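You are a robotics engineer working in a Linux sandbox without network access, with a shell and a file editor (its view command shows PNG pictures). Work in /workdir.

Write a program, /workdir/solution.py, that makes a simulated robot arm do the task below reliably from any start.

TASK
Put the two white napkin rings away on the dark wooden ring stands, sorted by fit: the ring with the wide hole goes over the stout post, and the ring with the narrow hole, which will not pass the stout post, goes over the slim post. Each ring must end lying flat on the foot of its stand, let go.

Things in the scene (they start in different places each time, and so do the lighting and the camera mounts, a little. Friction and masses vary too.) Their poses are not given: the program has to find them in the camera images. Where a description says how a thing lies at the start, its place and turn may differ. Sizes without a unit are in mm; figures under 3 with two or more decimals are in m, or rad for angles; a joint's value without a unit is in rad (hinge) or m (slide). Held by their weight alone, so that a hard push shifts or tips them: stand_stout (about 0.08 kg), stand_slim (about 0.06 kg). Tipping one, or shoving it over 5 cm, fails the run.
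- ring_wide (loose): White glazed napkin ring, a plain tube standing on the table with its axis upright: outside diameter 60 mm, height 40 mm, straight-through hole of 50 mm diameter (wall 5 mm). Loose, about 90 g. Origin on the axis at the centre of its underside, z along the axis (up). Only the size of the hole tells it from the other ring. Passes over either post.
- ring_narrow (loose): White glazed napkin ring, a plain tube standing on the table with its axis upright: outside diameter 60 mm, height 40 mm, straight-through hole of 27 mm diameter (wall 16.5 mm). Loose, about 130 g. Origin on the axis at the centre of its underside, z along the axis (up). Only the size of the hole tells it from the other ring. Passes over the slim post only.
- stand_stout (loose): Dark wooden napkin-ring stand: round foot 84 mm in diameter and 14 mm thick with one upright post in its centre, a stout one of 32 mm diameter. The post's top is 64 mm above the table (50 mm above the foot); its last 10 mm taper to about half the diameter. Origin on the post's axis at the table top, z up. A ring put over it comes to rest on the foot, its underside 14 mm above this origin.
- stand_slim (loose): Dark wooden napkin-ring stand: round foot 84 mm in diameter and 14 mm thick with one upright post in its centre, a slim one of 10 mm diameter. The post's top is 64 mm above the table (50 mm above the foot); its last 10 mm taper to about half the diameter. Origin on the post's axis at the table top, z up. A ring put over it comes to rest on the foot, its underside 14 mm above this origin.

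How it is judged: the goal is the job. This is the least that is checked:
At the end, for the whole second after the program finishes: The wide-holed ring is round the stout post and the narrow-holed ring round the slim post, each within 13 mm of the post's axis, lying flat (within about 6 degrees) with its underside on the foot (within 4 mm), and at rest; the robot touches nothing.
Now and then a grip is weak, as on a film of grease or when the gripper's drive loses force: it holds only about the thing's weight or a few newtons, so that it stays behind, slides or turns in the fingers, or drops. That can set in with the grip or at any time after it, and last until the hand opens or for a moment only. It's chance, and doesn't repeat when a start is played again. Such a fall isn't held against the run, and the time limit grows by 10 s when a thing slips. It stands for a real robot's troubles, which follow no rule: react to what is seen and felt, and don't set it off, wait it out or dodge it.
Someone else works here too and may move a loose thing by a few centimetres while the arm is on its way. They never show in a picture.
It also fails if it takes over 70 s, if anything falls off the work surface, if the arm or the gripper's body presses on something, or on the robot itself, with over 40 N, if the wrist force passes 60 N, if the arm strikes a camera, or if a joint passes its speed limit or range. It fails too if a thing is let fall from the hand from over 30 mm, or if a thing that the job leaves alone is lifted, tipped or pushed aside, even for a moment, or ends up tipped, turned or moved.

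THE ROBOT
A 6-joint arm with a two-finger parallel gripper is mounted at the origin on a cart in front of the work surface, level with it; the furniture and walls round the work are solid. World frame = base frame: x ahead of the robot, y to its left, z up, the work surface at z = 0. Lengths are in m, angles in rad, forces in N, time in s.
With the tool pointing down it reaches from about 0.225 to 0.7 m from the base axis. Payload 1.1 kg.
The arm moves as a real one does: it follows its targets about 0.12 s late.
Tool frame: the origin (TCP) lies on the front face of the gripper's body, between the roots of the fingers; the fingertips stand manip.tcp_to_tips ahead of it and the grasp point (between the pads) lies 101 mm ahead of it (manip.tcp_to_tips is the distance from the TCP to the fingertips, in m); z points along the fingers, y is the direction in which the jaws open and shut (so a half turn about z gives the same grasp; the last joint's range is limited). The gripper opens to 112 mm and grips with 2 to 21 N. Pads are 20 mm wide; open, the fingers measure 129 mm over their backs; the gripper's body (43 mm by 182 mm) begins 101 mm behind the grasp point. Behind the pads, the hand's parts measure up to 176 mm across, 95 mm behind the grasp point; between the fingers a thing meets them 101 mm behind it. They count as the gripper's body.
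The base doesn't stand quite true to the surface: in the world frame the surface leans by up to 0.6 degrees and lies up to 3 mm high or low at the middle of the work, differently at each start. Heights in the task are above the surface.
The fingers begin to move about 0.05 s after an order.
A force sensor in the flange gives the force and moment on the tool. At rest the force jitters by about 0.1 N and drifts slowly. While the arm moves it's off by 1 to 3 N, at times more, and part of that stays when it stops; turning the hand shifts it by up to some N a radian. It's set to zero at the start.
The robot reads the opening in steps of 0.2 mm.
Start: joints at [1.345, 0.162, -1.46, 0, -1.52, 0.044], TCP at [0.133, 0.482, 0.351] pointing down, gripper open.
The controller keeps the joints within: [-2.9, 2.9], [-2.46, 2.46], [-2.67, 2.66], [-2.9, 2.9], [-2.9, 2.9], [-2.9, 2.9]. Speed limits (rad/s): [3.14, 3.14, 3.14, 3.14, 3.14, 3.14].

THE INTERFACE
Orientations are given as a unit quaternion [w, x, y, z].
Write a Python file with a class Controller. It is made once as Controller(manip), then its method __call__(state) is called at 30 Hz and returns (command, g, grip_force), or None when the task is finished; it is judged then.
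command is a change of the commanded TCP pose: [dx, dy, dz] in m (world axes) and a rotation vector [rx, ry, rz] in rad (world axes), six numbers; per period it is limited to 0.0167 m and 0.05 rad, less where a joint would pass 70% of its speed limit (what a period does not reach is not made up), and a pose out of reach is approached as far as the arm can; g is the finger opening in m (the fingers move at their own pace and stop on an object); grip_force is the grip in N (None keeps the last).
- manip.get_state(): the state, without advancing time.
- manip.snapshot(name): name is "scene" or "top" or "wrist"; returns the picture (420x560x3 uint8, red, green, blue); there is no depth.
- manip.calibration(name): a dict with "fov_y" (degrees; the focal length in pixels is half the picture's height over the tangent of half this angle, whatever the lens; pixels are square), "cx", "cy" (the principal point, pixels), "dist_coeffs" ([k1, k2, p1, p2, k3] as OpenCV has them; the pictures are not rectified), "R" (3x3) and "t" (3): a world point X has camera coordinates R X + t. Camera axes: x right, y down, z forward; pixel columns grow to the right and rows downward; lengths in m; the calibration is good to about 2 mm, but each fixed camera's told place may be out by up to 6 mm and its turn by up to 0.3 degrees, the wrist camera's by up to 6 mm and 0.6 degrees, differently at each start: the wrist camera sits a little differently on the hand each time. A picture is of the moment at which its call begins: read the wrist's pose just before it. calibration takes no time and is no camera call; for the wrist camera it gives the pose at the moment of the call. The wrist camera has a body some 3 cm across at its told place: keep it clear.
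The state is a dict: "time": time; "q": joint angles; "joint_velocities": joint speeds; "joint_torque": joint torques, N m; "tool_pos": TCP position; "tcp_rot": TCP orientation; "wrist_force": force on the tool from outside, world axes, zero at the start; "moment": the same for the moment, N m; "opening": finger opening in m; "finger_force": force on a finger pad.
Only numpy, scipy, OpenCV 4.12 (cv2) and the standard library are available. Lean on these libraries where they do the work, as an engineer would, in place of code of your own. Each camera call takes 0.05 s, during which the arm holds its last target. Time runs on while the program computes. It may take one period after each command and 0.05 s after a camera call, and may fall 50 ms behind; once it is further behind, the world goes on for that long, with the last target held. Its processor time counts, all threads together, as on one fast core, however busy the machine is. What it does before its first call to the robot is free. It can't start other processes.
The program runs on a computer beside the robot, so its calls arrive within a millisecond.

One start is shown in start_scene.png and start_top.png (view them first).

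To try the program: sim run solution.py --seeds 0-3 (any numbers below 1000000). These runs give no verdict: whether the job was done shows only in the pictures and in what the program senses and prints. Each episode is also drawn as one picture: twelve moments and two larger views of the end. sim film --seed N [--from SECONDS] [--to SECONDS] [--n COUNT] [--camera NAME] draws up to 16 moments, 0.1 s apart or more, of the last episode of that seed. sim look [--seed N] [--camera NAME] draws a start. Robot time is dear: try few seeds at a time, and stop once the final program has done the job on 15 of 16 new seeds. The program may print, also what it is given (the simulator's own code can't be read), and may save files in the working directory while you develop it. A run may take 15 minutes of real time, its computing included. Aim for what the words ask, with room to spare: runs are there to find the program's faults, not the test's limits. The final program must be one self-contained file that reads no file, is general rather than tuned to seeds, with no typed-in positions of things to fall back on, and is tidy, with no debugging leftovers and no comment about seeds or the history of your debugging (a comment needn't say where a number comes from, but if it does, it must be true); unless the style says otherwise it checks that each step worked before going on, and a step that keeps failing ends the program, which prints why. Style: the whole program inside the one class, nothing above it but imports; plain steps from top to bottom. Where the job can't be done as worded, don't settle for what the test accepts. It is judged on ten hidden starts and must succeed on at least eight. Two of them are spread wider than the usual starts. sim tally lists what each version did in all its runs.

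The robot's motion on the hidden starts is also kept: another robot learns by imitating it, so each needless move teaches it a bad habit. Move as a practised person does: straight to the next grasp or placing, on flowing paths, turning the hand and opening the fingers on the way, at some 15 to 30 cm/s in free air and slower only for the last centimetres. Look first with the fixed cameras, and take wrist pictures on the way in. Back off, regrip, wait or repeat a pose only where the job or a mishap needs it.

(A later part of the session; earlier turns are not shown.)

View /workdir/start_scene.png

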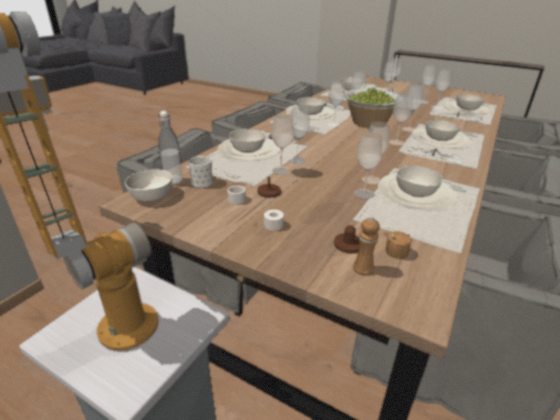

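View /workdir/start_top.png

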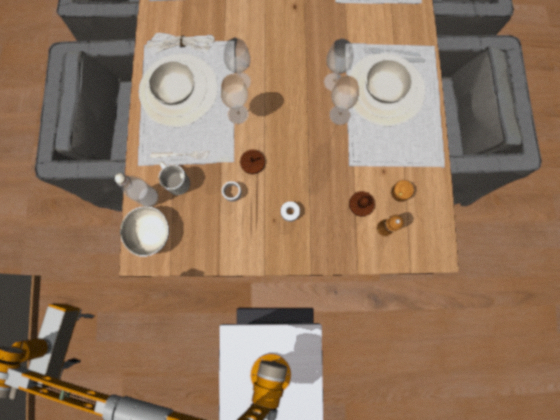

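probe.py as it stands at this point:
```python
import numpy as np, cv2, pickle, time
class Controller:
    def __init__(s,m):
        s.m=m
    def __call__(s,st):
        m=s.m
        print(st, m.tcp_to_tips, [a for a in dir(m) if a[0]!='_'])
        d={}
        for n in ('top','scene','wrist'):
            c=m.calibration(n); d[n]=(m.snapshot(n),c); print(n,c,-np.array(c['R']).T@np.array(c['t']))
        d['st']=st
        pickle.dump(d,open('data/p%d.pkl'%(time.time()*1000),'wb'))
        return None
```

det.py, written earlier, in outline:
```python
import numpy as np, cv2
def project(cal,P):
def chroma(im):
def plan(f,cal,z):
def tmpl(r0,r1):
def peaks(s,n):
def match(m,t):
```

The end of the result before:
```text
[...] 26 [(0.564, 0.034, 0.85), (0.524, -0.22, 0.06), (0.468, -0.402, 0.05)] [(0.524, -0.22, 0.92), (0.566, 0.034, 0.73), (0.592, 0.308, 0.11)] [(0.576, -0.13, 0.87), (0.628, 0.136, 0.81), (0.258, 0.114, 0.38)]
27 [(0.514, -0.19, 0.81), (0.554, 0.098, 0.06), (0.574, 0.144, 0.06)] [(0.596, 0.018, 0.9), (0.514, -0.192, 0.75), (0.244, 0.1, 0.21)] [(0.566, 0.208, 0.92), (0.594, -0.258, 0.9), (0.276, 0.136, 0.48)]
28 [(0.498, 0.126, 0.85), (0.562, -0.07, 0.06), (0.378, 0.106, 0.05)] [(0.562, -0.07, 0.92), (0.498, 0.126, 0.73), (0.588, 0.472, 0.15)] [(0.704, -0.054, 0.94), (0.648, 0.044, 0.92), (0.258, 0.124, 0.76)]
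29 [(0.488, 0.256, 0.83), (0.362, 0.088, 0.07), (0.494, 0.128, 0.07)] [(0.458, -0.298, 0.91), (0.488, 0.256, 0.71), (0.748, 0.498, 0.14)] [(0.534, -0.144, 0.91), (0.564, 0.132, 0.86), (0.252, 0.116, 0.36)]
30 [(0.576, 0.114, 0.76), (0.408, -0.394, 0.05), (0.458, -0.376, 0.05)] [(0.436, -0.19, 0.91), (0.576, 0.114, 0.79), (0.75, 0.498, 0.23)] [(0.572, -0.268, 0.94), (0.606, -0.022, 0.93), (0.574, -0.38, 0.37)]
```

```bash
cd /workdir; { cat det.py | sed '/^if __name__/,$d'; cat <<'E'
import pickle
from scipy.spatial.transform import Rotation as Ro
class Controller:
    def __init__(s,m):
        s.m=m; s.g=s.run(); s.log=[]; s.pics=[]
    def __call__(s,st):
        s.st=st
        r=next(s.g,None)
        s.log.append((st,s.p.copy(),s.yaw))
        if r is None: pickle.dump((s.log,s.pics),open('data/ex.pkl','wb'))
        return r
    def pic(s,n='wrist'):
        st=s.m.get_state(); c=s.m.calibration(n); s.pics.append((n,st,c,s.m.snapshot(n))); return s.pics[-1][3],c
    def go(s,p,yaw,T,every=0):
        p0,y0=s.p.copy(),s.yaw; N=int(T*30)
        for i in range(1,N+1):
            u=i/N; u=u**3*(10-15*u+6*u*u)
            q=p0+(np.array(p)-p0)*u; y=y0+(yaw-y0)*u
            c=np.r_[q-s.p,0,0,y-s.yaw]; s.p,s.yaw=q,y
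            if every and i%every==0: s.pic()
            yield c,s.op,15
    def run(s):
        s.p=s.st['tool_pos'].copy(); R=Ro.from_quat(s.st['tcp_rot'],scalar_first=True).as_matrix(); s.yaw=np.arctan2(R[1,0],R[0,0]); s.op=.09
        w,n,st=detect(*s.pic('top')); s.pic('scene'); print(w,n,st)
        n=n[0][:2]; sl=max(st[:2],key=lambda a:a[1])[:2]; so=min(st[:2],key=lambda a:a[1])[:2]
        yield from s.go([*n,.27],0,2.8,14)
        yield from s.go(s.p,0,.5); s.pic()
        yield from s.go([*n,.19],0,.8); yield from s.go(s.p,0,.4); s.pic()
        yield from s.go([*n,.125],0,.8); yield from s.go(s.p,0,.4); s.pic()
        s.op=.04
        yield from s.go(s.p,0,1.2); s.pic()
        yield from s.go([*n,.21],0,.8,12)
        yield from s.go([*sl,.21],0,1.4,10)
        yield from s.go(s.p,0,.4); s.pic(); s.pic('top'); s.pic('scene')
        yield from s.go([*n,.21],0,1.2)
        yield from s.go([*n,.123],0,1.)
        s.op=.09
        yield from s.go(s.p,0,.6)
        yield from s.go([*n,.25],0,.8)
        yield from s.go([*w[0][:2],.22],0,1.2);yield from s.go(s.p,0,.4); s.pic()
E
} > ex.py; sim run ex.py --seeds 0
```

```text
seed 0: ran (17.1 s)
  peaks (forces smoothed over 0.04 s; joint_speed as a share of its limit): {'wrist_N': 3.77, 'joint_speed': 0.41}
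  printed:
    [(np.float64(0.496), np.float64(0.128), 0.82), (np.float64(0.47), np.float64(-0.472), 0.06), (np.float64(0.42), np.float64(-0.488), 0.06)] [(np.float64(0.57), np.float64(-0.148), 0.91), (np.float64(0.496), np.float64(0.128), 0.71), (np.float64(0.75), np.float64(0.498), 0.19)] [(np.float64(0.706), np.float64(-0.046), 0.92), (np.float64(0.614), np.float64(0.106), 0.88), (np.float64(0.254), np.float64(0.112), 0.42)]
seed 0 drawn, picture: /workdir/pics/film_2_0.png
1 run
```

```bash
cd /workdir; python3 -c "
import pickle,cv2,numpy as np
np.set_printoptions(precision=4,suppress=True,linewidth=200)
log,pics=pickle.load(open('data/ex.pkl','rb'))
ims=[p[3][...,::-1] for p in pics[2:]]
for p in pics: print(p[0],round(p[1]['time'],2),p[1]['tool_pos'])
while len(ims)%4: ims.append(ims[0]*0)
cv2.imwrite('m.png',cv2.resize(np.vstack([np.hstack(ims[i:i+4]) for i in range(0,len(ims),4)]),None,fx=.8,fy=.8,interpolation=cv2.INTER_AREA))
for st,p,y in log[::6]: print(round(st['time'],3),p,(st['tool_pos']-p)*1000,st['wrist_force'],st['opening'],round(st['finger_force'],1),st['tcp_rot'])
"
```

View /workdir/m.png

View /workdir/pics/film_2_0.png

```text
top 0.0 [0.1323 0.4806 0.348 ]
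scene 0.05 [0.1323 0.4806 0.348 ]
wrist 0.53 [0.1376 0.4738 0.3497]
wrist 1.05 [0.1942 0.395  0.3405]
wrist 1.57 [0.3096 0.2309 0.3204]
wrist 2.08 [0.4379 0.0428 0.2964]
wrist 2.6 [ 0.5336 -0.0984  0.2793]
wrist 3.12 [ 0.567  -0.1449  0.2736]
wrist 3.7 [ 0.5692 -0.1424  0.2734]
wrist 4.95 [ 0.569  -0.1438  0.1936]
wrist 6.2 [ 0.569  -0.1438  0.1285]
wrist 7.45 [ 0.5691 -0.1443  0.1285]
wrist 7.87 [ 0.5648 -0.1426  0.1387]
wrist 8.32 [ 0.5693 -0.1434  0.2076]
wrist 8.7 [ 0.5687 -0.1418  0.213 ]
wrist 9.08 [ 0.5813 -0.077   0.2149]
wrist 9.47 [0.5992 0.0343 0.2158]
wrist 9.85 [0.6117 0.1031 0.2142]
wrist 10.4 [0.6129 0.1107 0.2134]
top 10.45 [0.6129 0.1107 0.2134]
scene 10.5 [0.6129 0.1106 0.2134]
wrist 15.75 [0.4948 0.1326 0.2238]
0.0 [0.1323 0.4806 0.348 ] [-0.0073  0.0104  0.0013] [0. 0. 0.] 0.111537 0.0 [ 0.001   0.7958  0.6056 -0.0035]
0.3 [0.1345 0.4774 0.3476] [-2.2451  3.0846  0.6992] [-0.3222 -0.2534 -0.1114] 0.0972 0.0 [ 0.0008  0.7958  0.6056 -0.0033]
0.5 [0.145  0.4624 0.3457] [-9.063  13.5083  4.208 ] [-0.3711  0.4289  0.0959] 0.090153 0.0 [-0.0002  0.7979  0.6027 -0.0008]
0.75 [0.1673 0.4303 0.3417] [-16.0744  26.1409   6.0038] [-0.2949  1.4618  0.9728] 0.08991 0.0 [-0.001   0.8113  0.5846  0.0009]
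0.95 [0.2023 0.3801 0.3355] [-25.8226  40.0379   7.977 ] [-0.0473 -0.3435 -0.3788] 0.08991 0.0 [-0.0007  0.8328  0.5535  0.0006]
1.2 [0.2485 0.3137 0.3273] [-28.748   45.5451   9.0101] [ 4.1656 -0.2794 -0.3687] 0.08991 0.0 [0.     0.8681 0.4965 0.0012]
1.4 [0.3028 0.2358 0.3176] [-39.0956  60.4854  10.8927] [ 2.5018  0.9983 -0.4597] 0.08991 0.0 [-0.0008  0.8975  0.4411  0.0012]
1.65 [0.3609 0.1523 0.3072] [-28.5711  44.6913   9.8969] [ 6.0035 -3.1009 -0.0424] 0.08991 0.0 [0.0024 0.9384 0.3455 0.0024]
1.85 [0.4183 0.0699 0.297 ] [-45.1459  64.312   10.7027] [ 5.6736 -2.8477 -0.5934] 0.08991 0.0 [ 0.0001  0.9589  0.2836 -0.0024]
2.05 [ 0.4703 -0.0048  0.2878] [-41.5765  60.3407  10.1887] [ 6.8395 -4.0284  0.0562] 0.08991 0.0 [-0.0002  0.9791  0.2034 -0.0014]
2.3 [ 0.513  -0.0662  0.2802] [-33.9527  48.0718   8.745 ] [ 5.8281 -4.0387  0.5153] 0.08991 0.0 [-0.0005  0.9917  0.1286 -0.0028]
2.5 [ 0.5438 -0.1104  0.2747] [-25.3913  34.2122   7.5258] [ 5.8237 -7.1682 -0.1175] 0.08991 0.0 [0.0004 0.9977 0.0678 0.0004]
2.75 [ 0.562  -0.1365  0.2714] [-14.9672  17.6616   5.205 ] [ 6.3361 -6.4483 -0.3902] 0.08991 0.0 [-0.0001  0.9997  0.0234 -0.002 ]
2.95 [ 0.5692 -0.1468  0.2702] [-6.6041 12.1337  4.4548] [ 6.6182 -6.9379  0.3687] 0.08991 0.0 [0.0004 1.     0.0079 0.0005]
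3.2 [ 0.57  -0.148  0.27 ] [-1.9472  3.0091  3.4078] [ 6.3507 -7.6036 -0.0231] 0.08991 0.0 [ 0.0001  1.     -0.0015  0.0001]
3.4 [ 0.57  -0.148  0.27 ] [-0.8095  5.5789  3.4348] [ 6.253  -7.3503  0.1243] 0.08991 0.0 [0.     1.     0.0008 0.0001]
3.6 [ 0.57  -0.148  0.27 ] [-0.8955  5.1233  3.3806] [ 5.9716 -7.0949 -0.1985] 0.08991 0.0 [-0.0001  1.      0.0005 -0.    ]
3.85 [ 0.57   -0.148   0.2672] [-0.8724  5.2073  6.1889] [ 6.3693 -7.4462 -0.0382] 0.08991 0.0 [-0.0001  1.      0.0006 -0.0001]
4.05 [ 0.57   -0.148   0.2423] [-0.1452  4.3744 25.7765] [ 6.7136 -7.3305  0.6494] 0.08991 0.0 [0.0003 1.     0.0001 0.0015]
4.25 [ 0.57   -0.148   0.2068] [-0.242   4.1033 30.1924] [ 7.0423 -7.753   0.8069] 0.08991 0.0 [ 0.0001  1.     -0.0001  0.001 ]
4.45 [ 0.57   -0.148   0.1904] [-1.2407  4.2422 14.0801] [ 6.9781 -7.1111 -0.6985] 0.08991 0.0 [-0.0004  1.     -0.0002 -0.0016]
4.65 [ 0.57  -0.148  0.19 ] [-1.1149  4.208   3.9963] [ 6.6014 -7.1885 -0.0522] 0.08991 0.0 [-0.0002  1.     -0.0001 -0.0006]
4.85 [ 0.57  -0.148  0.19 ] [-0.9294  4.1693  3.7062] [ 6.5135 -7.6632  0.0494] 0.08991 0.0 [-0.0001  1.     -0.0001  0.0001]
5.1 [ 0.57   -0.148   0.1877] [-1.0396  4.188   5.7661] [ 6.3779 -7.4298  0.0082] 0.08991 0.0 [-0.0001  1.     -0.0001  0.0001]
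5.3 [ 0.57   -0.148   0.1675] [-0.7786  4.1365 20.0859] [ 7.2716 -7.1568  0.1183] 0.08991 0.0 [ 0.0001  1.     -0.0001  0.0009]
5.5 [ 0.57   -0.148   0.1386] [-1.0513  4.1738 24.1295] [ 6.0409 -7.6944  0.0101] 0.08991 0.0 [-0.      1.     -0.0001 -0.    ]
5.7 [ 0.57   -0.148   0.1253] [-1.5031  4.2674 11.128 ] [ 6.5771 -7.3726 -0.1391] 0.08991 0.0 [-0.0002  1.     -0.0001 -0.0011]
5.9 [ 0.57  -0.148  0.125] [-1.1947  4.2007  3.5385] [ 6.7153 -7.5285  0.3212] 0.08991 0.0 [-0.0001  1.     -0.0001 -0.0004]
6.1 [ 0.57  -0.148  0.125] [-0.9693  4.1545  3.5356] [ 6.7685 -6.9653  0.357 ] 0.08991 0.0 [ 0.      1.     -0.0001  0.0002]
6.35 [ 0.57  -0.148  0.125] [-0.9795  4.1283  3.5321] [ 6.853  -7.1455  0.2974] 0.086994 0.0 [ 0.0001  1.     -0.      0.0002]
6.55 [ 0.57  -0.148  0.125] [-0.9134  3.8506  3.5262] [ 6.5413 -7.8856  0.1188] 0.062208 0.1 [0.0004 1.     0.0002 0.0004]
6.75 [ 0.57  -0.148  0.125] [-0.9156  3.7359  3.5337] [ 6.9152 -7.053   0.6223] 0.060507 15.0 [ 0.0004  1.     -0.      0.0005]
6.95 [ 0.57  -0.148  0.125] [-0.9161  3.7358  3.5306] [ 6.5474 -7.1017  0.4464] 0.060507 15.0 [ 0.0004  1.     -0.      0.0005]
7.15 [ 0.57  -0.148  0.125] [-0.9232  3.7397  3.5251] [ 6.4429 -7.2951  0.2332] 0.060507 15.0 [ 0.0004  1.     -0.      0.0005]
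7.35 [ 0.57  -0.148  0.125] [-0.9226  3.7406  3.5281] [ 6.851  -6.7612  0.8385] 0.060507 15.0 [ 0.0004  1.     -0.      0.0005]
7.6 [ 0.57  -0.148  0.128] [-0.9226  3.7431  0.509 ] [ 6.601  -7.3405  0.712 ] 0.060507 15.0 [ 0.0004  1.     -0.      0.0005]
7.8 [ 0.57   -0.148   0.1545] [ -4.259    4.8549 -23.6425] [ 6.9612 -7.0399 -2.6713] 0.060507 15.0 [-0.0013  1.      0.0018 -0.0068]
8.05 [ 0.57   -0.148   0.1922] [ -1.5107   4.7532 -24.8058] [ 6.5671 -6.7476 -2.793 ] 0.060507 15.0 [-0.0002  1.      0.0012 -0.0017]
8.25 [ 0.57   -0.148   0.2096] [-1.3714  4.7324 -8.9568] [ 6.7174 -7.8307 -0.7114] 0.060507 15.0 [-0.0001  1.      0.0011 -0.0013]
8.5 [ 0.5703 -0.1461  0.21  ] [-1.4635  2.7664  2.4514] [ 7.175  -7.0794 -1.5355] 0.060507 15.0 [ 0.0001  1.      0.0006 -0.0004]
8.7 [ 0.574  -0.1248  0.21  ] [ -5.3485 -16.9596   3.036 ] [ 6.2914 -9.6654 -1.3008] 0.060507 15.0 [ 0.0003  1.     -0.0034 -0.0014]
8.95 [ 0.5825 -0.0756  0.21  ] [ -6.8778 -35.7317   4.9601] [  5.0447 -10.4087  -1.3831] 0.060507 15.0 [ 0.0006  1.     -0.0008  0.0012]
9.2 [ 0.594  -0.0097  0.21  ] [ -7.9154 -32.363    5.3109] [ 6.9716 -4.0074 -1.7888] 0.060507 15.0 [-0.0014  1.      0.0032  0.0023]
9.4 [0.6048 0.0527 0.21  ] [ -9.5144 -41.9413   5.6771] [ 5.7941 -8.6167 -0.3023] 0.060507 15.0 [-0.0002  1.     -0.0009  0.0013]
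9.65 [0.6118 0.0931 0.21  ] [ -6.7397 -20.4349   5.5572] [ 6.9489 -8.6898 -0.7586] 0.060507 15.0 [-0.0006  1.      0.0018  0.0002]
9.85 [0.614  0.1057 0.21  ] [-2.3031 -2.6573  4.1574] [ 6.7907 -7.6685 -0.4832] 0.060507 15.0 [-0.0006  1.      0.0001  0.002 ]
10.1 [0.614 0.106 0.21 ] [-1.1586  4.7742  3.3678] [ 6.4953 -7.7371 -0.902 ] 0.060507 15.0 [-0.0001  1.      0.001   0.0004]
10.3 [0.614 0.106 0.21 ] [-1.1462  4.8359  3.3539] [ 6.6858 -7.7287 -0.9527] 0.060507 15.0 [-0.      1.      0.0006  0.0001]
10.65 [0.6135 0.1031 0.21  ] [-0.579   7.2817  3.3624] [ 6.8156 -7.3518 -0.8659] 0.060507 15.0 [ 0.      1.      0.0001 -0.    ]
10.85 [0.6081 0.0717 0.21  ] [ 4.5997 30.7862  2.7855] [ 6.4818 -6.4729 -1.6847] 0.060507 15.0 [-0.0001  1.      0.0007  0.0001]
11.05 [0.5965 0.0052 0.21  ] [ 8.7752 55.6248  2.7152] [ 8.0066 -5.9448 -1.1679] 0.060507 15.0 [-0.0001  1.      0.0014 -0.0003]
11.25 [ 0.5831 -0.0722  0.21  ] [10.2166 61.1437  3.0794] [ 6.85   -6.4275 -0.8066] 0.060507 15.0 [ 0.      1.      0.0005 -0.0002]
11.45 [ 0.5734 -0.1286  0.21  ] [ 6.5569 40.0625  3.1875] [ 6.6041 -8.6799 -2.4567] 0.060507 15.0 [ 0.0003  1.     -0.0033 -0.0002]
11.65 [ 0.5701 -0.1476  0.21  ] [ 0.2558 11.6761  3.1677] [ 6.9819 -8.0283 -0.5043] 0.060507 15.0 [ 0.0008  1.     -0.0058 -0.0004]
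11.85 [ 0.57   -0.148   0.2083] [-2.251   2.6553  4.816 ] [ 6.6748 -7.3799 -1.1878] 0.060507 15.0 [ 0.0001  1.     -0.0027 -0.0008]
12.05 [ 0.57   -0.148   0.1917] [-0.8033  4.5014 19.533 ] [ 6.32   -7.2672 -0.8035] 0.060507 15.0 [0.0003 1.     0.0001 0.0008]
12.25 [ 0.57   -0.148   0.1611] [ 0.1342  5.9244 27.8083] [ 6.6607 -6.5924 -0.6726] 0.060507 15.0 [0.0002 1.     0.0015 0.0015]
12.45 [ 0.57   -0.148   0.1336] [-1.0689  6.4027 22.9723] [ 5.6904 -7.3887 -0.4393] 0.060507 15.0 [-0.0005  1.      0.0017 -0.0017]
12.65 [ 0.57   -0.148   0.1232] [-1.0869  5.8131  9.6637] [ 6.9475 -7.1246 -1.0458] 0.060507 15.0 [-0.0004  1.      0.0011 -0.0011]
12.85 [ 0.57  -0.148  0.123] [-0.3319  4.6538  5.1063] [ 6.371  -7.4093  0.474 ] 0.063423 0.0 [ 0.0002  1.     -0.0006  0.001 ]
13.05 [ 0.57  -0.148  0.123] [-0.7805  4.1307  3.8935] [ 6.8722 -7.5256  0.2934] 0.086994 0.0 [ 0.      1.     -0.0005  0.0006]
13.25 [ 0.57  -0.148  0.123] [-1.3132  4.1283  3.5161] [ 6.6964 -7.3987  0.3555] 0.08991 0.0 [-0.0002  1.     -0.0004 -0.0006]
13.45 [ 0.57   -0.148   0.1275] [-1.3684  4.1213 -1.099 ] [ 6.2669 -7.2948  0.4045] 0.08991 0.0 [-0.0002  1.     -0.0003 -0.0007]
13.65 [ 0.57  -0.148  0.167] [ -3.9      4.6658 -33.3946] [ 6.1626 -7.1295 -2.0427] 0.08991 0.0 [-0.0014  1.     -0.0003 -0.0061]
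13.85 [ 0.57   -0.148   0.2233] [ -1.7807   4.2216 -41.9367] [ 6.2919 -7.1201  0.1562] 0.08991 0.0 [-0.0006  1.     -0.0003 -0.0026]
14.05 [ 0.57   -0.148   0.2494] [ -0.8699   3.9764 -16.2368] [ 6.2221 -6.749   0.439 ] 0.08991 0.0 [-0.0001  1.     -0.0002 -0.0004]
14.25 [ 0.5691 -0.1448  0.2497] [-0.3993  0.8724  0.9452] [ 6.6673 -7.2928  0.1177] 0.08991 0.0 [-0.0001  1.     -0.0003 -0.0008]
14.45 [ 0.56   -0.1108  0.246 ] [  6.2058 -28.8018   7.0492] [ 6.54   -9.3997  0.0261] 0.08991 0.0 [ 0.0019  1.     -0.004   0.0008]
14.65 [ 0.5406 -0.0385  0.2381] [ 14.3369 -53.8381  10.1326] [ 6.6599 -8.5253  0.2206] 0.08991 0.0 [ 0.0005  1.     -0.0033  0.001 ]
14.85 [0.5181 0.0456 0.229 ] [ 17.0511 -59.6418  11.2489] [ 6.23   -7.905  -0.6731] 0.08991 0.0 [ 0.0003  1.     -0.0022  0.0012]
15.05 [0.5017 0.1069 0.2223] [ 11.5061 -37.7529   9.3102] [ 6.3485 -8.3651  0.89  ] 0.08991 0.0 [-0.0002  1.      0.004   0.0005]
15.25 [0.4961 0.1276 0.22  ] [ 1.7264 -7.6807  5.9043] [ 6.6226 -6.4505 -0.1652] 0.08991 0.0 [ 0.0003  1.      0.0054 -0.002 ]
15.45 [0.496 0.128 0.22 ] [-1.1812  4.531   4.2882] [ 6.8881 -7.1583  0.0313] 0.08991 0.0 [-0.0001  1.      0.0025 -0.0002]
15.65 [0.496 0.128 0.22 ] [-1.2156  4.5574  3.9143] [ 7.0882 -8.0138 -0.1423] 0.08991 0.0 [-0.0002  1.      0.0009  0.0001]
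```

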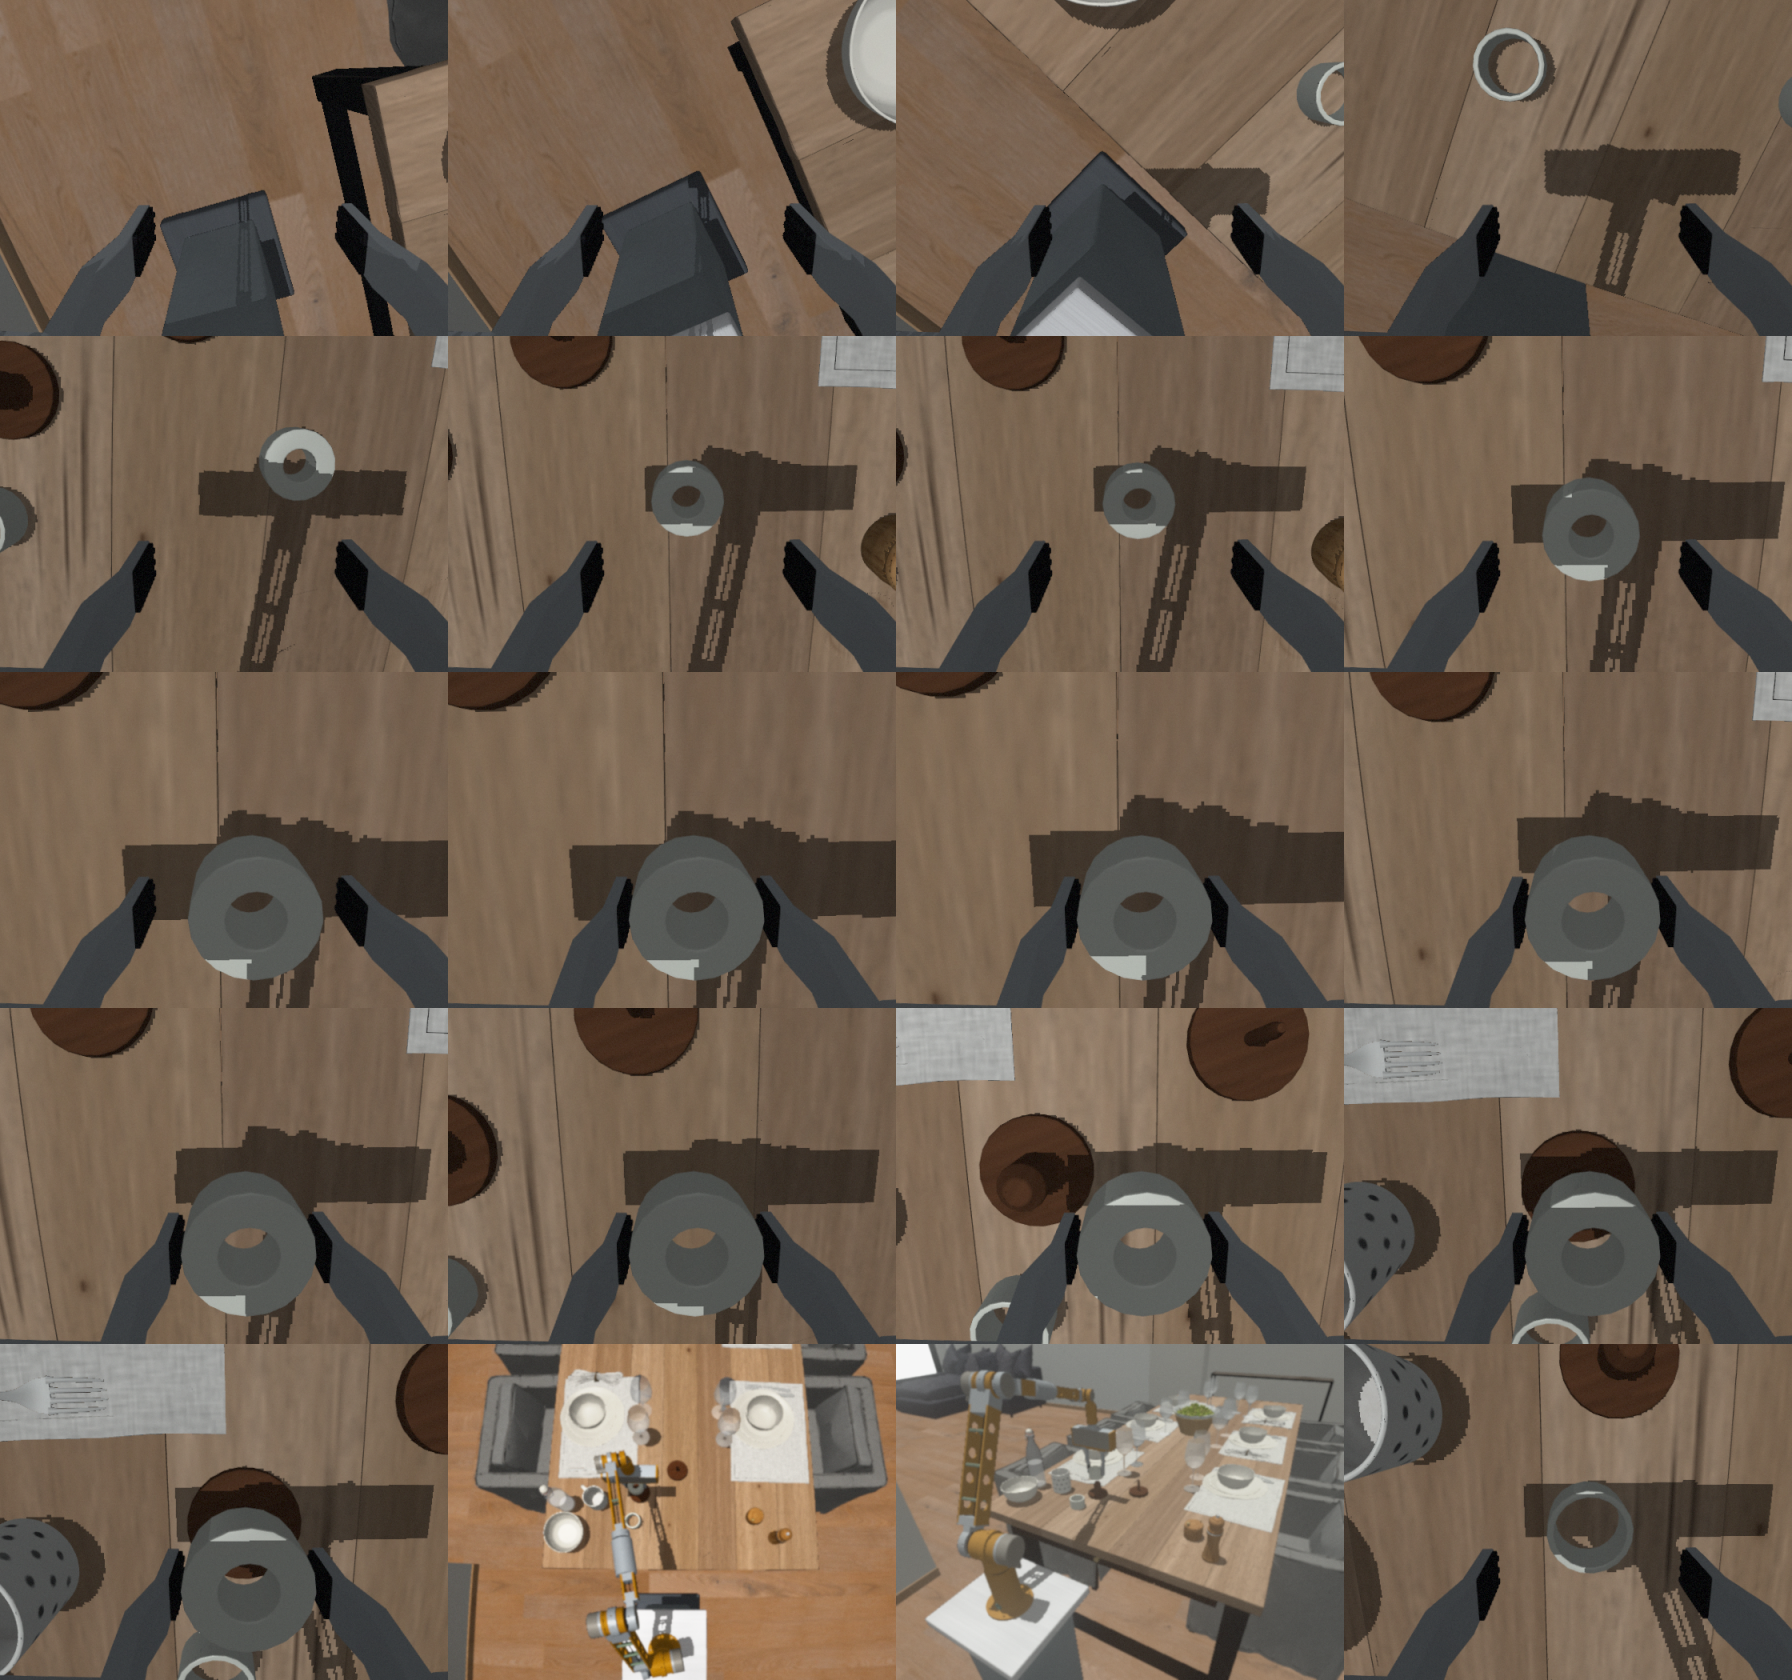

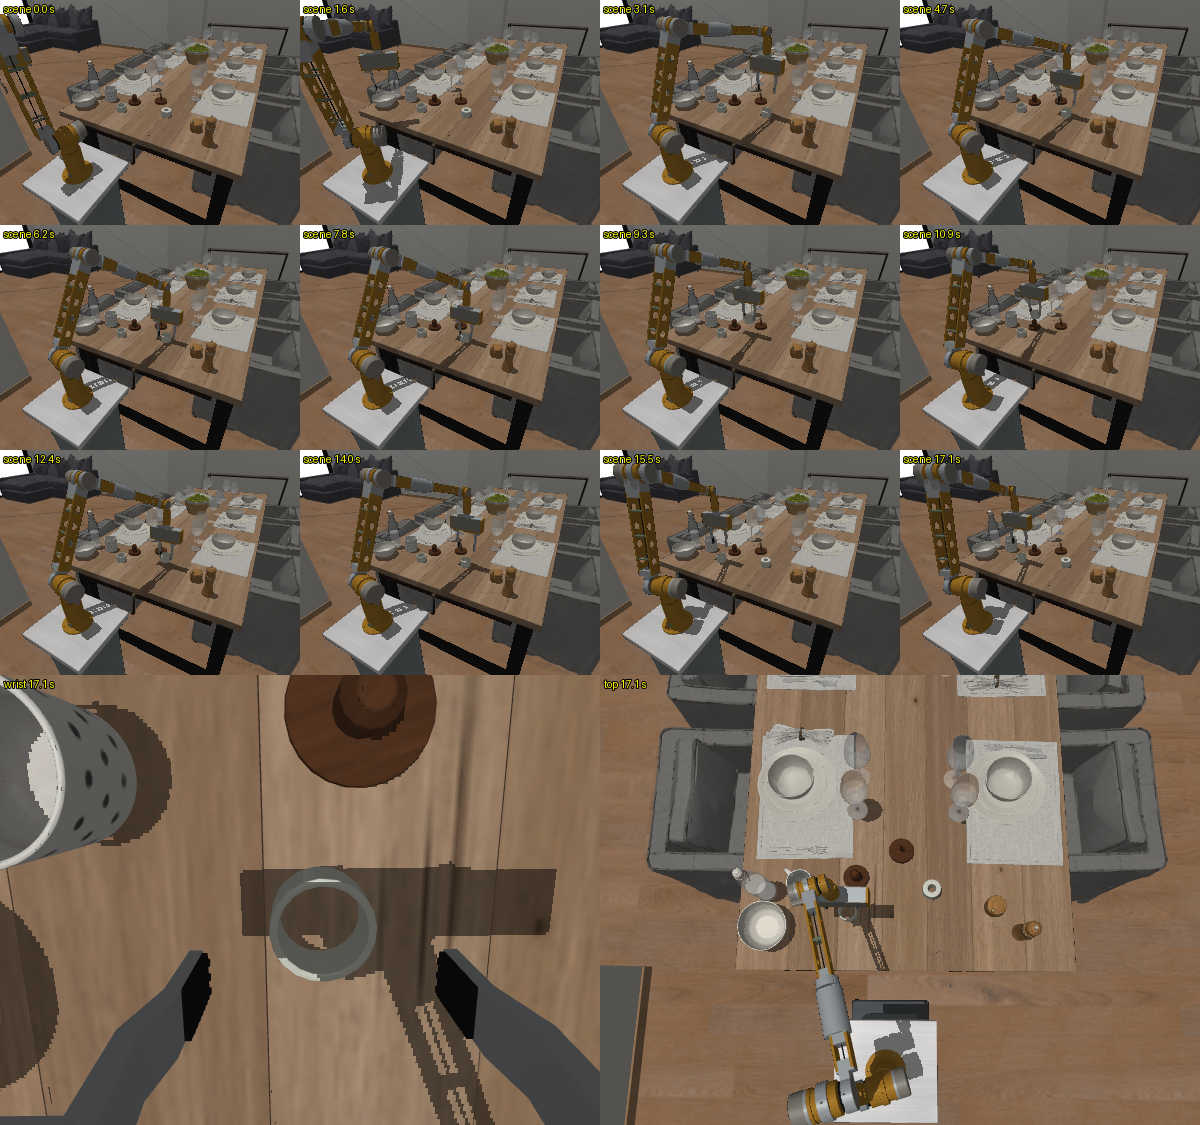

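```bash
cd /workdir; sed -i 's/print(st.*/pass/; s/; print(n,c.*//' probe.py; mv data/p1*.pkl data/s0.pkl; for s in 11 13 14 15 20 23 25 29; do sim run probe.py --seeds $s | head -1; mv data/p1*.pkl data/s$s.pkl; done
python3 -c "
import pickle,cv2,numpy as np
from det import project
from scipy.spatial.transform import Rotation as Ro
np.set_printoptions(precision=4,suppress=True,linewidth=200)
ims=[]
for s in (0,11,13,14,15,20,23,25,29):
  d=pickle.load(open(f'data/s{s}.pkl','rb')); im,c=d['wrist']; st=d['st']
  R=Ro.from_quat(st['tcp_rot'],scalar_first=True).as_matrix()
  print(s,R.T@(-c['R'].T@c['t']-st['tool_pos']),c['fov_y'],c['cx'],c['cy'],c['dist_coeffs'],st['tool_pos'],st['opening'],-d['top'][1]['R'].T@d['top'][1]['t'])
  im=(255*(im[...,::-1]/255)**.6).astype(np.uint8).copy()
  for sg in (1,-1):
    P=np.array([[x,sg*st['opening']/2,z] for x,z in((-.01,.0895),(.01,.0895),(.01,.1125),(-.01,.1125))])@R.T+st['tool_pos']
    cv2.polylines(im,[project(c,P).round().astype(np.int32)],True,(0,255,0))
  ims.append(cv2.resize(im[220:400],None,fx=1.5,fy=1.5))
cv2.imwrite('m.png',np.vstack([np.hstack(ims[i:i+2]) for i in range(0,8,2)]))
log,pics=pickle.load(open('data/ex.pkl','rb'))
q=np.array([l[0]['q'] for l in log]);p=np.array([l[0]['tool_pos'] for l in log])
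r=np.hypot(p[:,0],p[:,1]);a=q[:,1];b=q[:,1]-q[:,2]
A=np.c_[np.ones(len(a)),np.sin(a),np.cos(a),np.sin(b),np.cos(b)]
print(np.linalg.lstsq(A,r)[:2],np.linalg.lstsq(A,p[:,2])[:2]); print(q[::60])
"
```

View /workdir/m.png

```text
seed 11: ran (1.45 s)
seed 13: ran (1.45 s)
seed 14: ran (1.45 s)
seed 15: ran (1.45 s)
seed 20: ran (1.45 s)
seed 23: ran (1.45 s)
seed 25: ran (1.45 s)
seed 29: ran (1.45 s)
0 [ 0.0688 -0.0067 -0.0605] 49.227183170201144 283.20615504682394 205.0717838251162 [-0.065  0.     0.     0.     0.   ] [0.1323 0.4806 0.348 ] 0.111537 [ 0.303  -0.0454  1.3337]
11 [ 0.0689 -0.0067 -0.0605] 49.227183170201144 283.20615504682394 205.0717838251162 [-0.065  0.     0.     0.     0.   ] [0.134  0.4825 0.3492] 0.111537 [ 0.2749 -0.0474  1.3207]
13 [ 0.0689 -0.0067 -0.0605] 49.227183170201144 283.20615504682394 205.0717838251162 [-0.065  0.     0.     0.     0.   ] [0.1317 0.4833 0.3492] 0.111537 [ 0.3107 -0.0679  1.3344]
14 [ 0.0688 -0.0067 -0.0605] 49.227183170201144 283.20615504682394 205.0717838251162 [-0.065  0.     0.     0.     0.   ] [0.1338 0.4815 0.3508] 0.111537 [ 0.2728 -0.0495  1.3232]
15 [ 0.0689 -0.0067 -0.0605] 49.227183170201144 283.20615504682394 205.0717838251162 [-0.065  0.     0.     0.     0.   ] [0.1329 0.482  0.3508] 0.111537 [ 0.2803 -0.076   1.3206]
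20 [ 0.0688 -0.0067 -0.0605] 49.227183170201144 283.20615504682394 205.0717838251162 [-0.065  0.     0.     0.     0.   ] [0.1336 0.4804 0.348 ] 0.111537 [ 0.3012 -0.0352  1.35  ]
23 [ 0.0688 -0.0067 -0.0605] 49.227183170201144 283.20615504682394 205.0717838251162 [-0.065  0.     0.     0.     0.   ] [0.1337 0.4811 0.3508] 0.111537 [ 0.2813 -0.0425  1.3556]
25 [ 0.0688 -0.0067 -0.0605] 49.227183170201144 283.20615504682394 205.0717838251162 [-0.065  0.     0.     0.     0.   ] [0.1313 0.4812 0.348 ] 0.111537 [ 0.2949 -0.0349  1.3494]
29 [ 0.0688 -0.0067 -0.0605] 49.227183170201144 283.20615504682394 205.0717838251162 [-0.065  0.     0.     0.     0.   ] [0.1329 0.4813 0.3508] 0.111537 [ 0.3019 -0.0421  1.3408]
(array([-0.0062,  0.3817, -0.0077,  0.4525, -0.0029]), array([0.0002])) (array([-0.0064, -0.0001,  0.3832,  0.0012,  0.438 ]), array([0.]))
[[ 1.345   0.1615 -1.4665  0.0029 -1.5202  0.0438]
 [ 0.0079  0.1311 -1.637   0.0003 -1.3791 -0.2501]
 [-0.2102  0.4578 -1.424   0.0002 -1.2631 -0.2099]
 [-0.2105  0.5321 -1.5037 -0.0006 -1.1048 -0.2106]
 [-0.2065  0.4493 -1.4155 -0.0011 -1.2794 -0.1993]
 [ 0.1362  0.5054 -1.3366  0.0002 -1.3001  0.1333]
 [-0.2103  0.5341 -1.5049  0.0002 -1.1015 -0.2092]
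 [ 0.1762  0.2624 -1.6175  0.0003 -1.2606  0.1682]]
```

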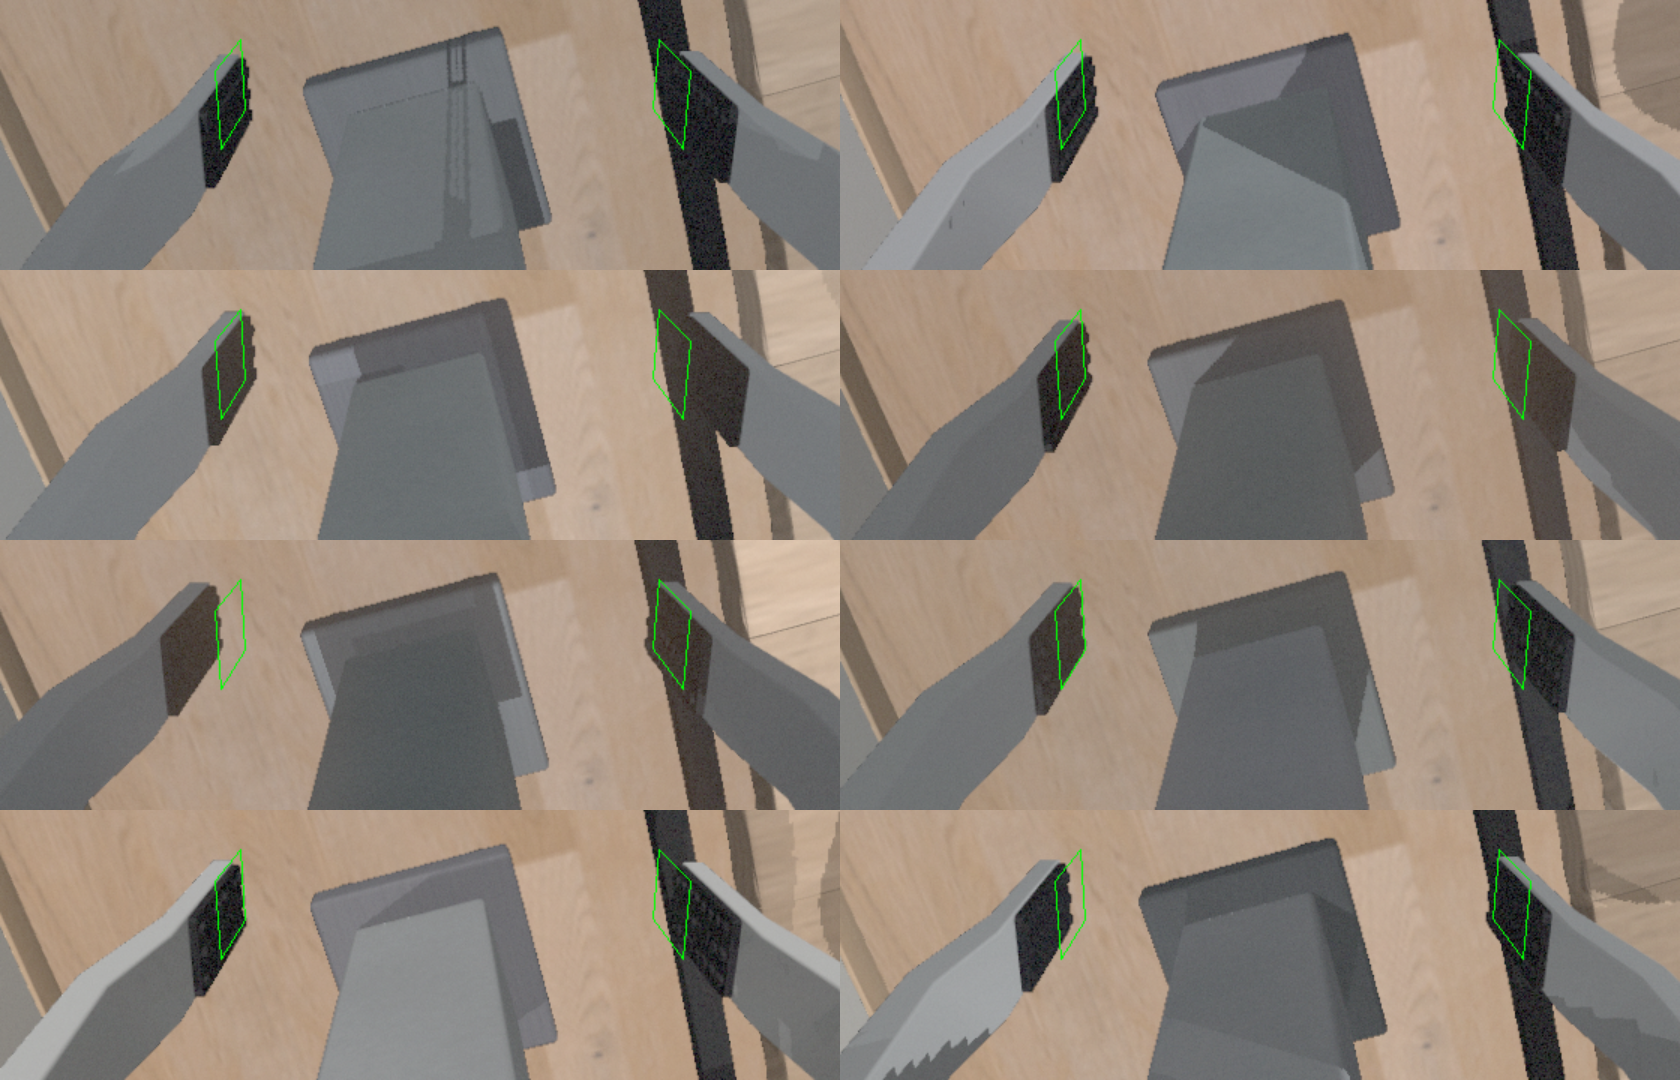

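```bash
cd /workdir; cat > hull.py <<'E'
import pickle,cv2,numpy as np,time
from det import *
X,Y,Z=np.meshgrid(np.arange(.2,1.,.01),np.arange(-.6,.6,.01),np.arange(.015,.32,.01),indexing='ij')
P=np.stack([X,Y,Z],-1)
out=[]
for s in (0,11,13,14,15,20,23,25,29):
    d=pickle.load(open(f'data/s{s}.pkl','rb')); occ=1; vis=[]; t=time.time(); cl=[]
    for n in ('top','scene'):
        im,c=d[n]; f=chroma(im); wood=np.median(plan(f,c,0)[60:160,150:350].reshape(-1,2),0); g=cv2.GaussianBlur(f,(0,0),.8)
        sat=g.sum(-1)/wood.sum()
        pale=sat<.62; orange=(g[...,1]/wood[1]>1.45)&(g[...,1]-wood[1]>1.3*(g[...,0]-wood[0])); red=(g[...,0]/wood[0]>1.5)&~orange
        m=np.dstack([pale,orange,red]).astype(np.uint8)*255
        m=cv2.morphologyEx(m,cv2.MORPH_OPEN,np.ones((3,3)))
        vis.append(m[60:330,90:480])
        if n=='scene': m=cv2.dilate(m,np.ones((7,7)))
        cl.append(cv2.remap(m,project(c,P).reshape(-1,P.shape[2],2).astype(np.float32),None,cv2.INTER_NEAREST).reshape(*X.shape,3)>0)
    occ=(cl[0][...,0]&(cl[1][...,0]|cl[1][...,2]))|(cl[0][...,1]&cl[1][...,1])
    H=(occ*Z).max(-1); H2=(np.logical_and.accumulate(occ,2)*Z).max(-1)
    print(time.time()-t)
    f=lambda H:cv2.resize(cv2.applyColorMap((H[::-1,::-1]/.32*255).astype(np.uint8),cv2.COLORMAP_TURBO),(405,270),interpolation=0)
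    out.append(np.hstack(vis+[f(H),f(H2)]))
cv2.imwrite('m.png',np.vstack([out[i] for i in (1,3,4,5,6,7)]))
E
python3 hull.py
```

View /workdir/m.png

```text
0.3038618564605713
0.17946743965148926
0.20505380630493164
0.16807222366333008
0.15132617950439453
0.29370689392089844
0.21239256858825684
0.17265009880065918
0.1535167694091797
```

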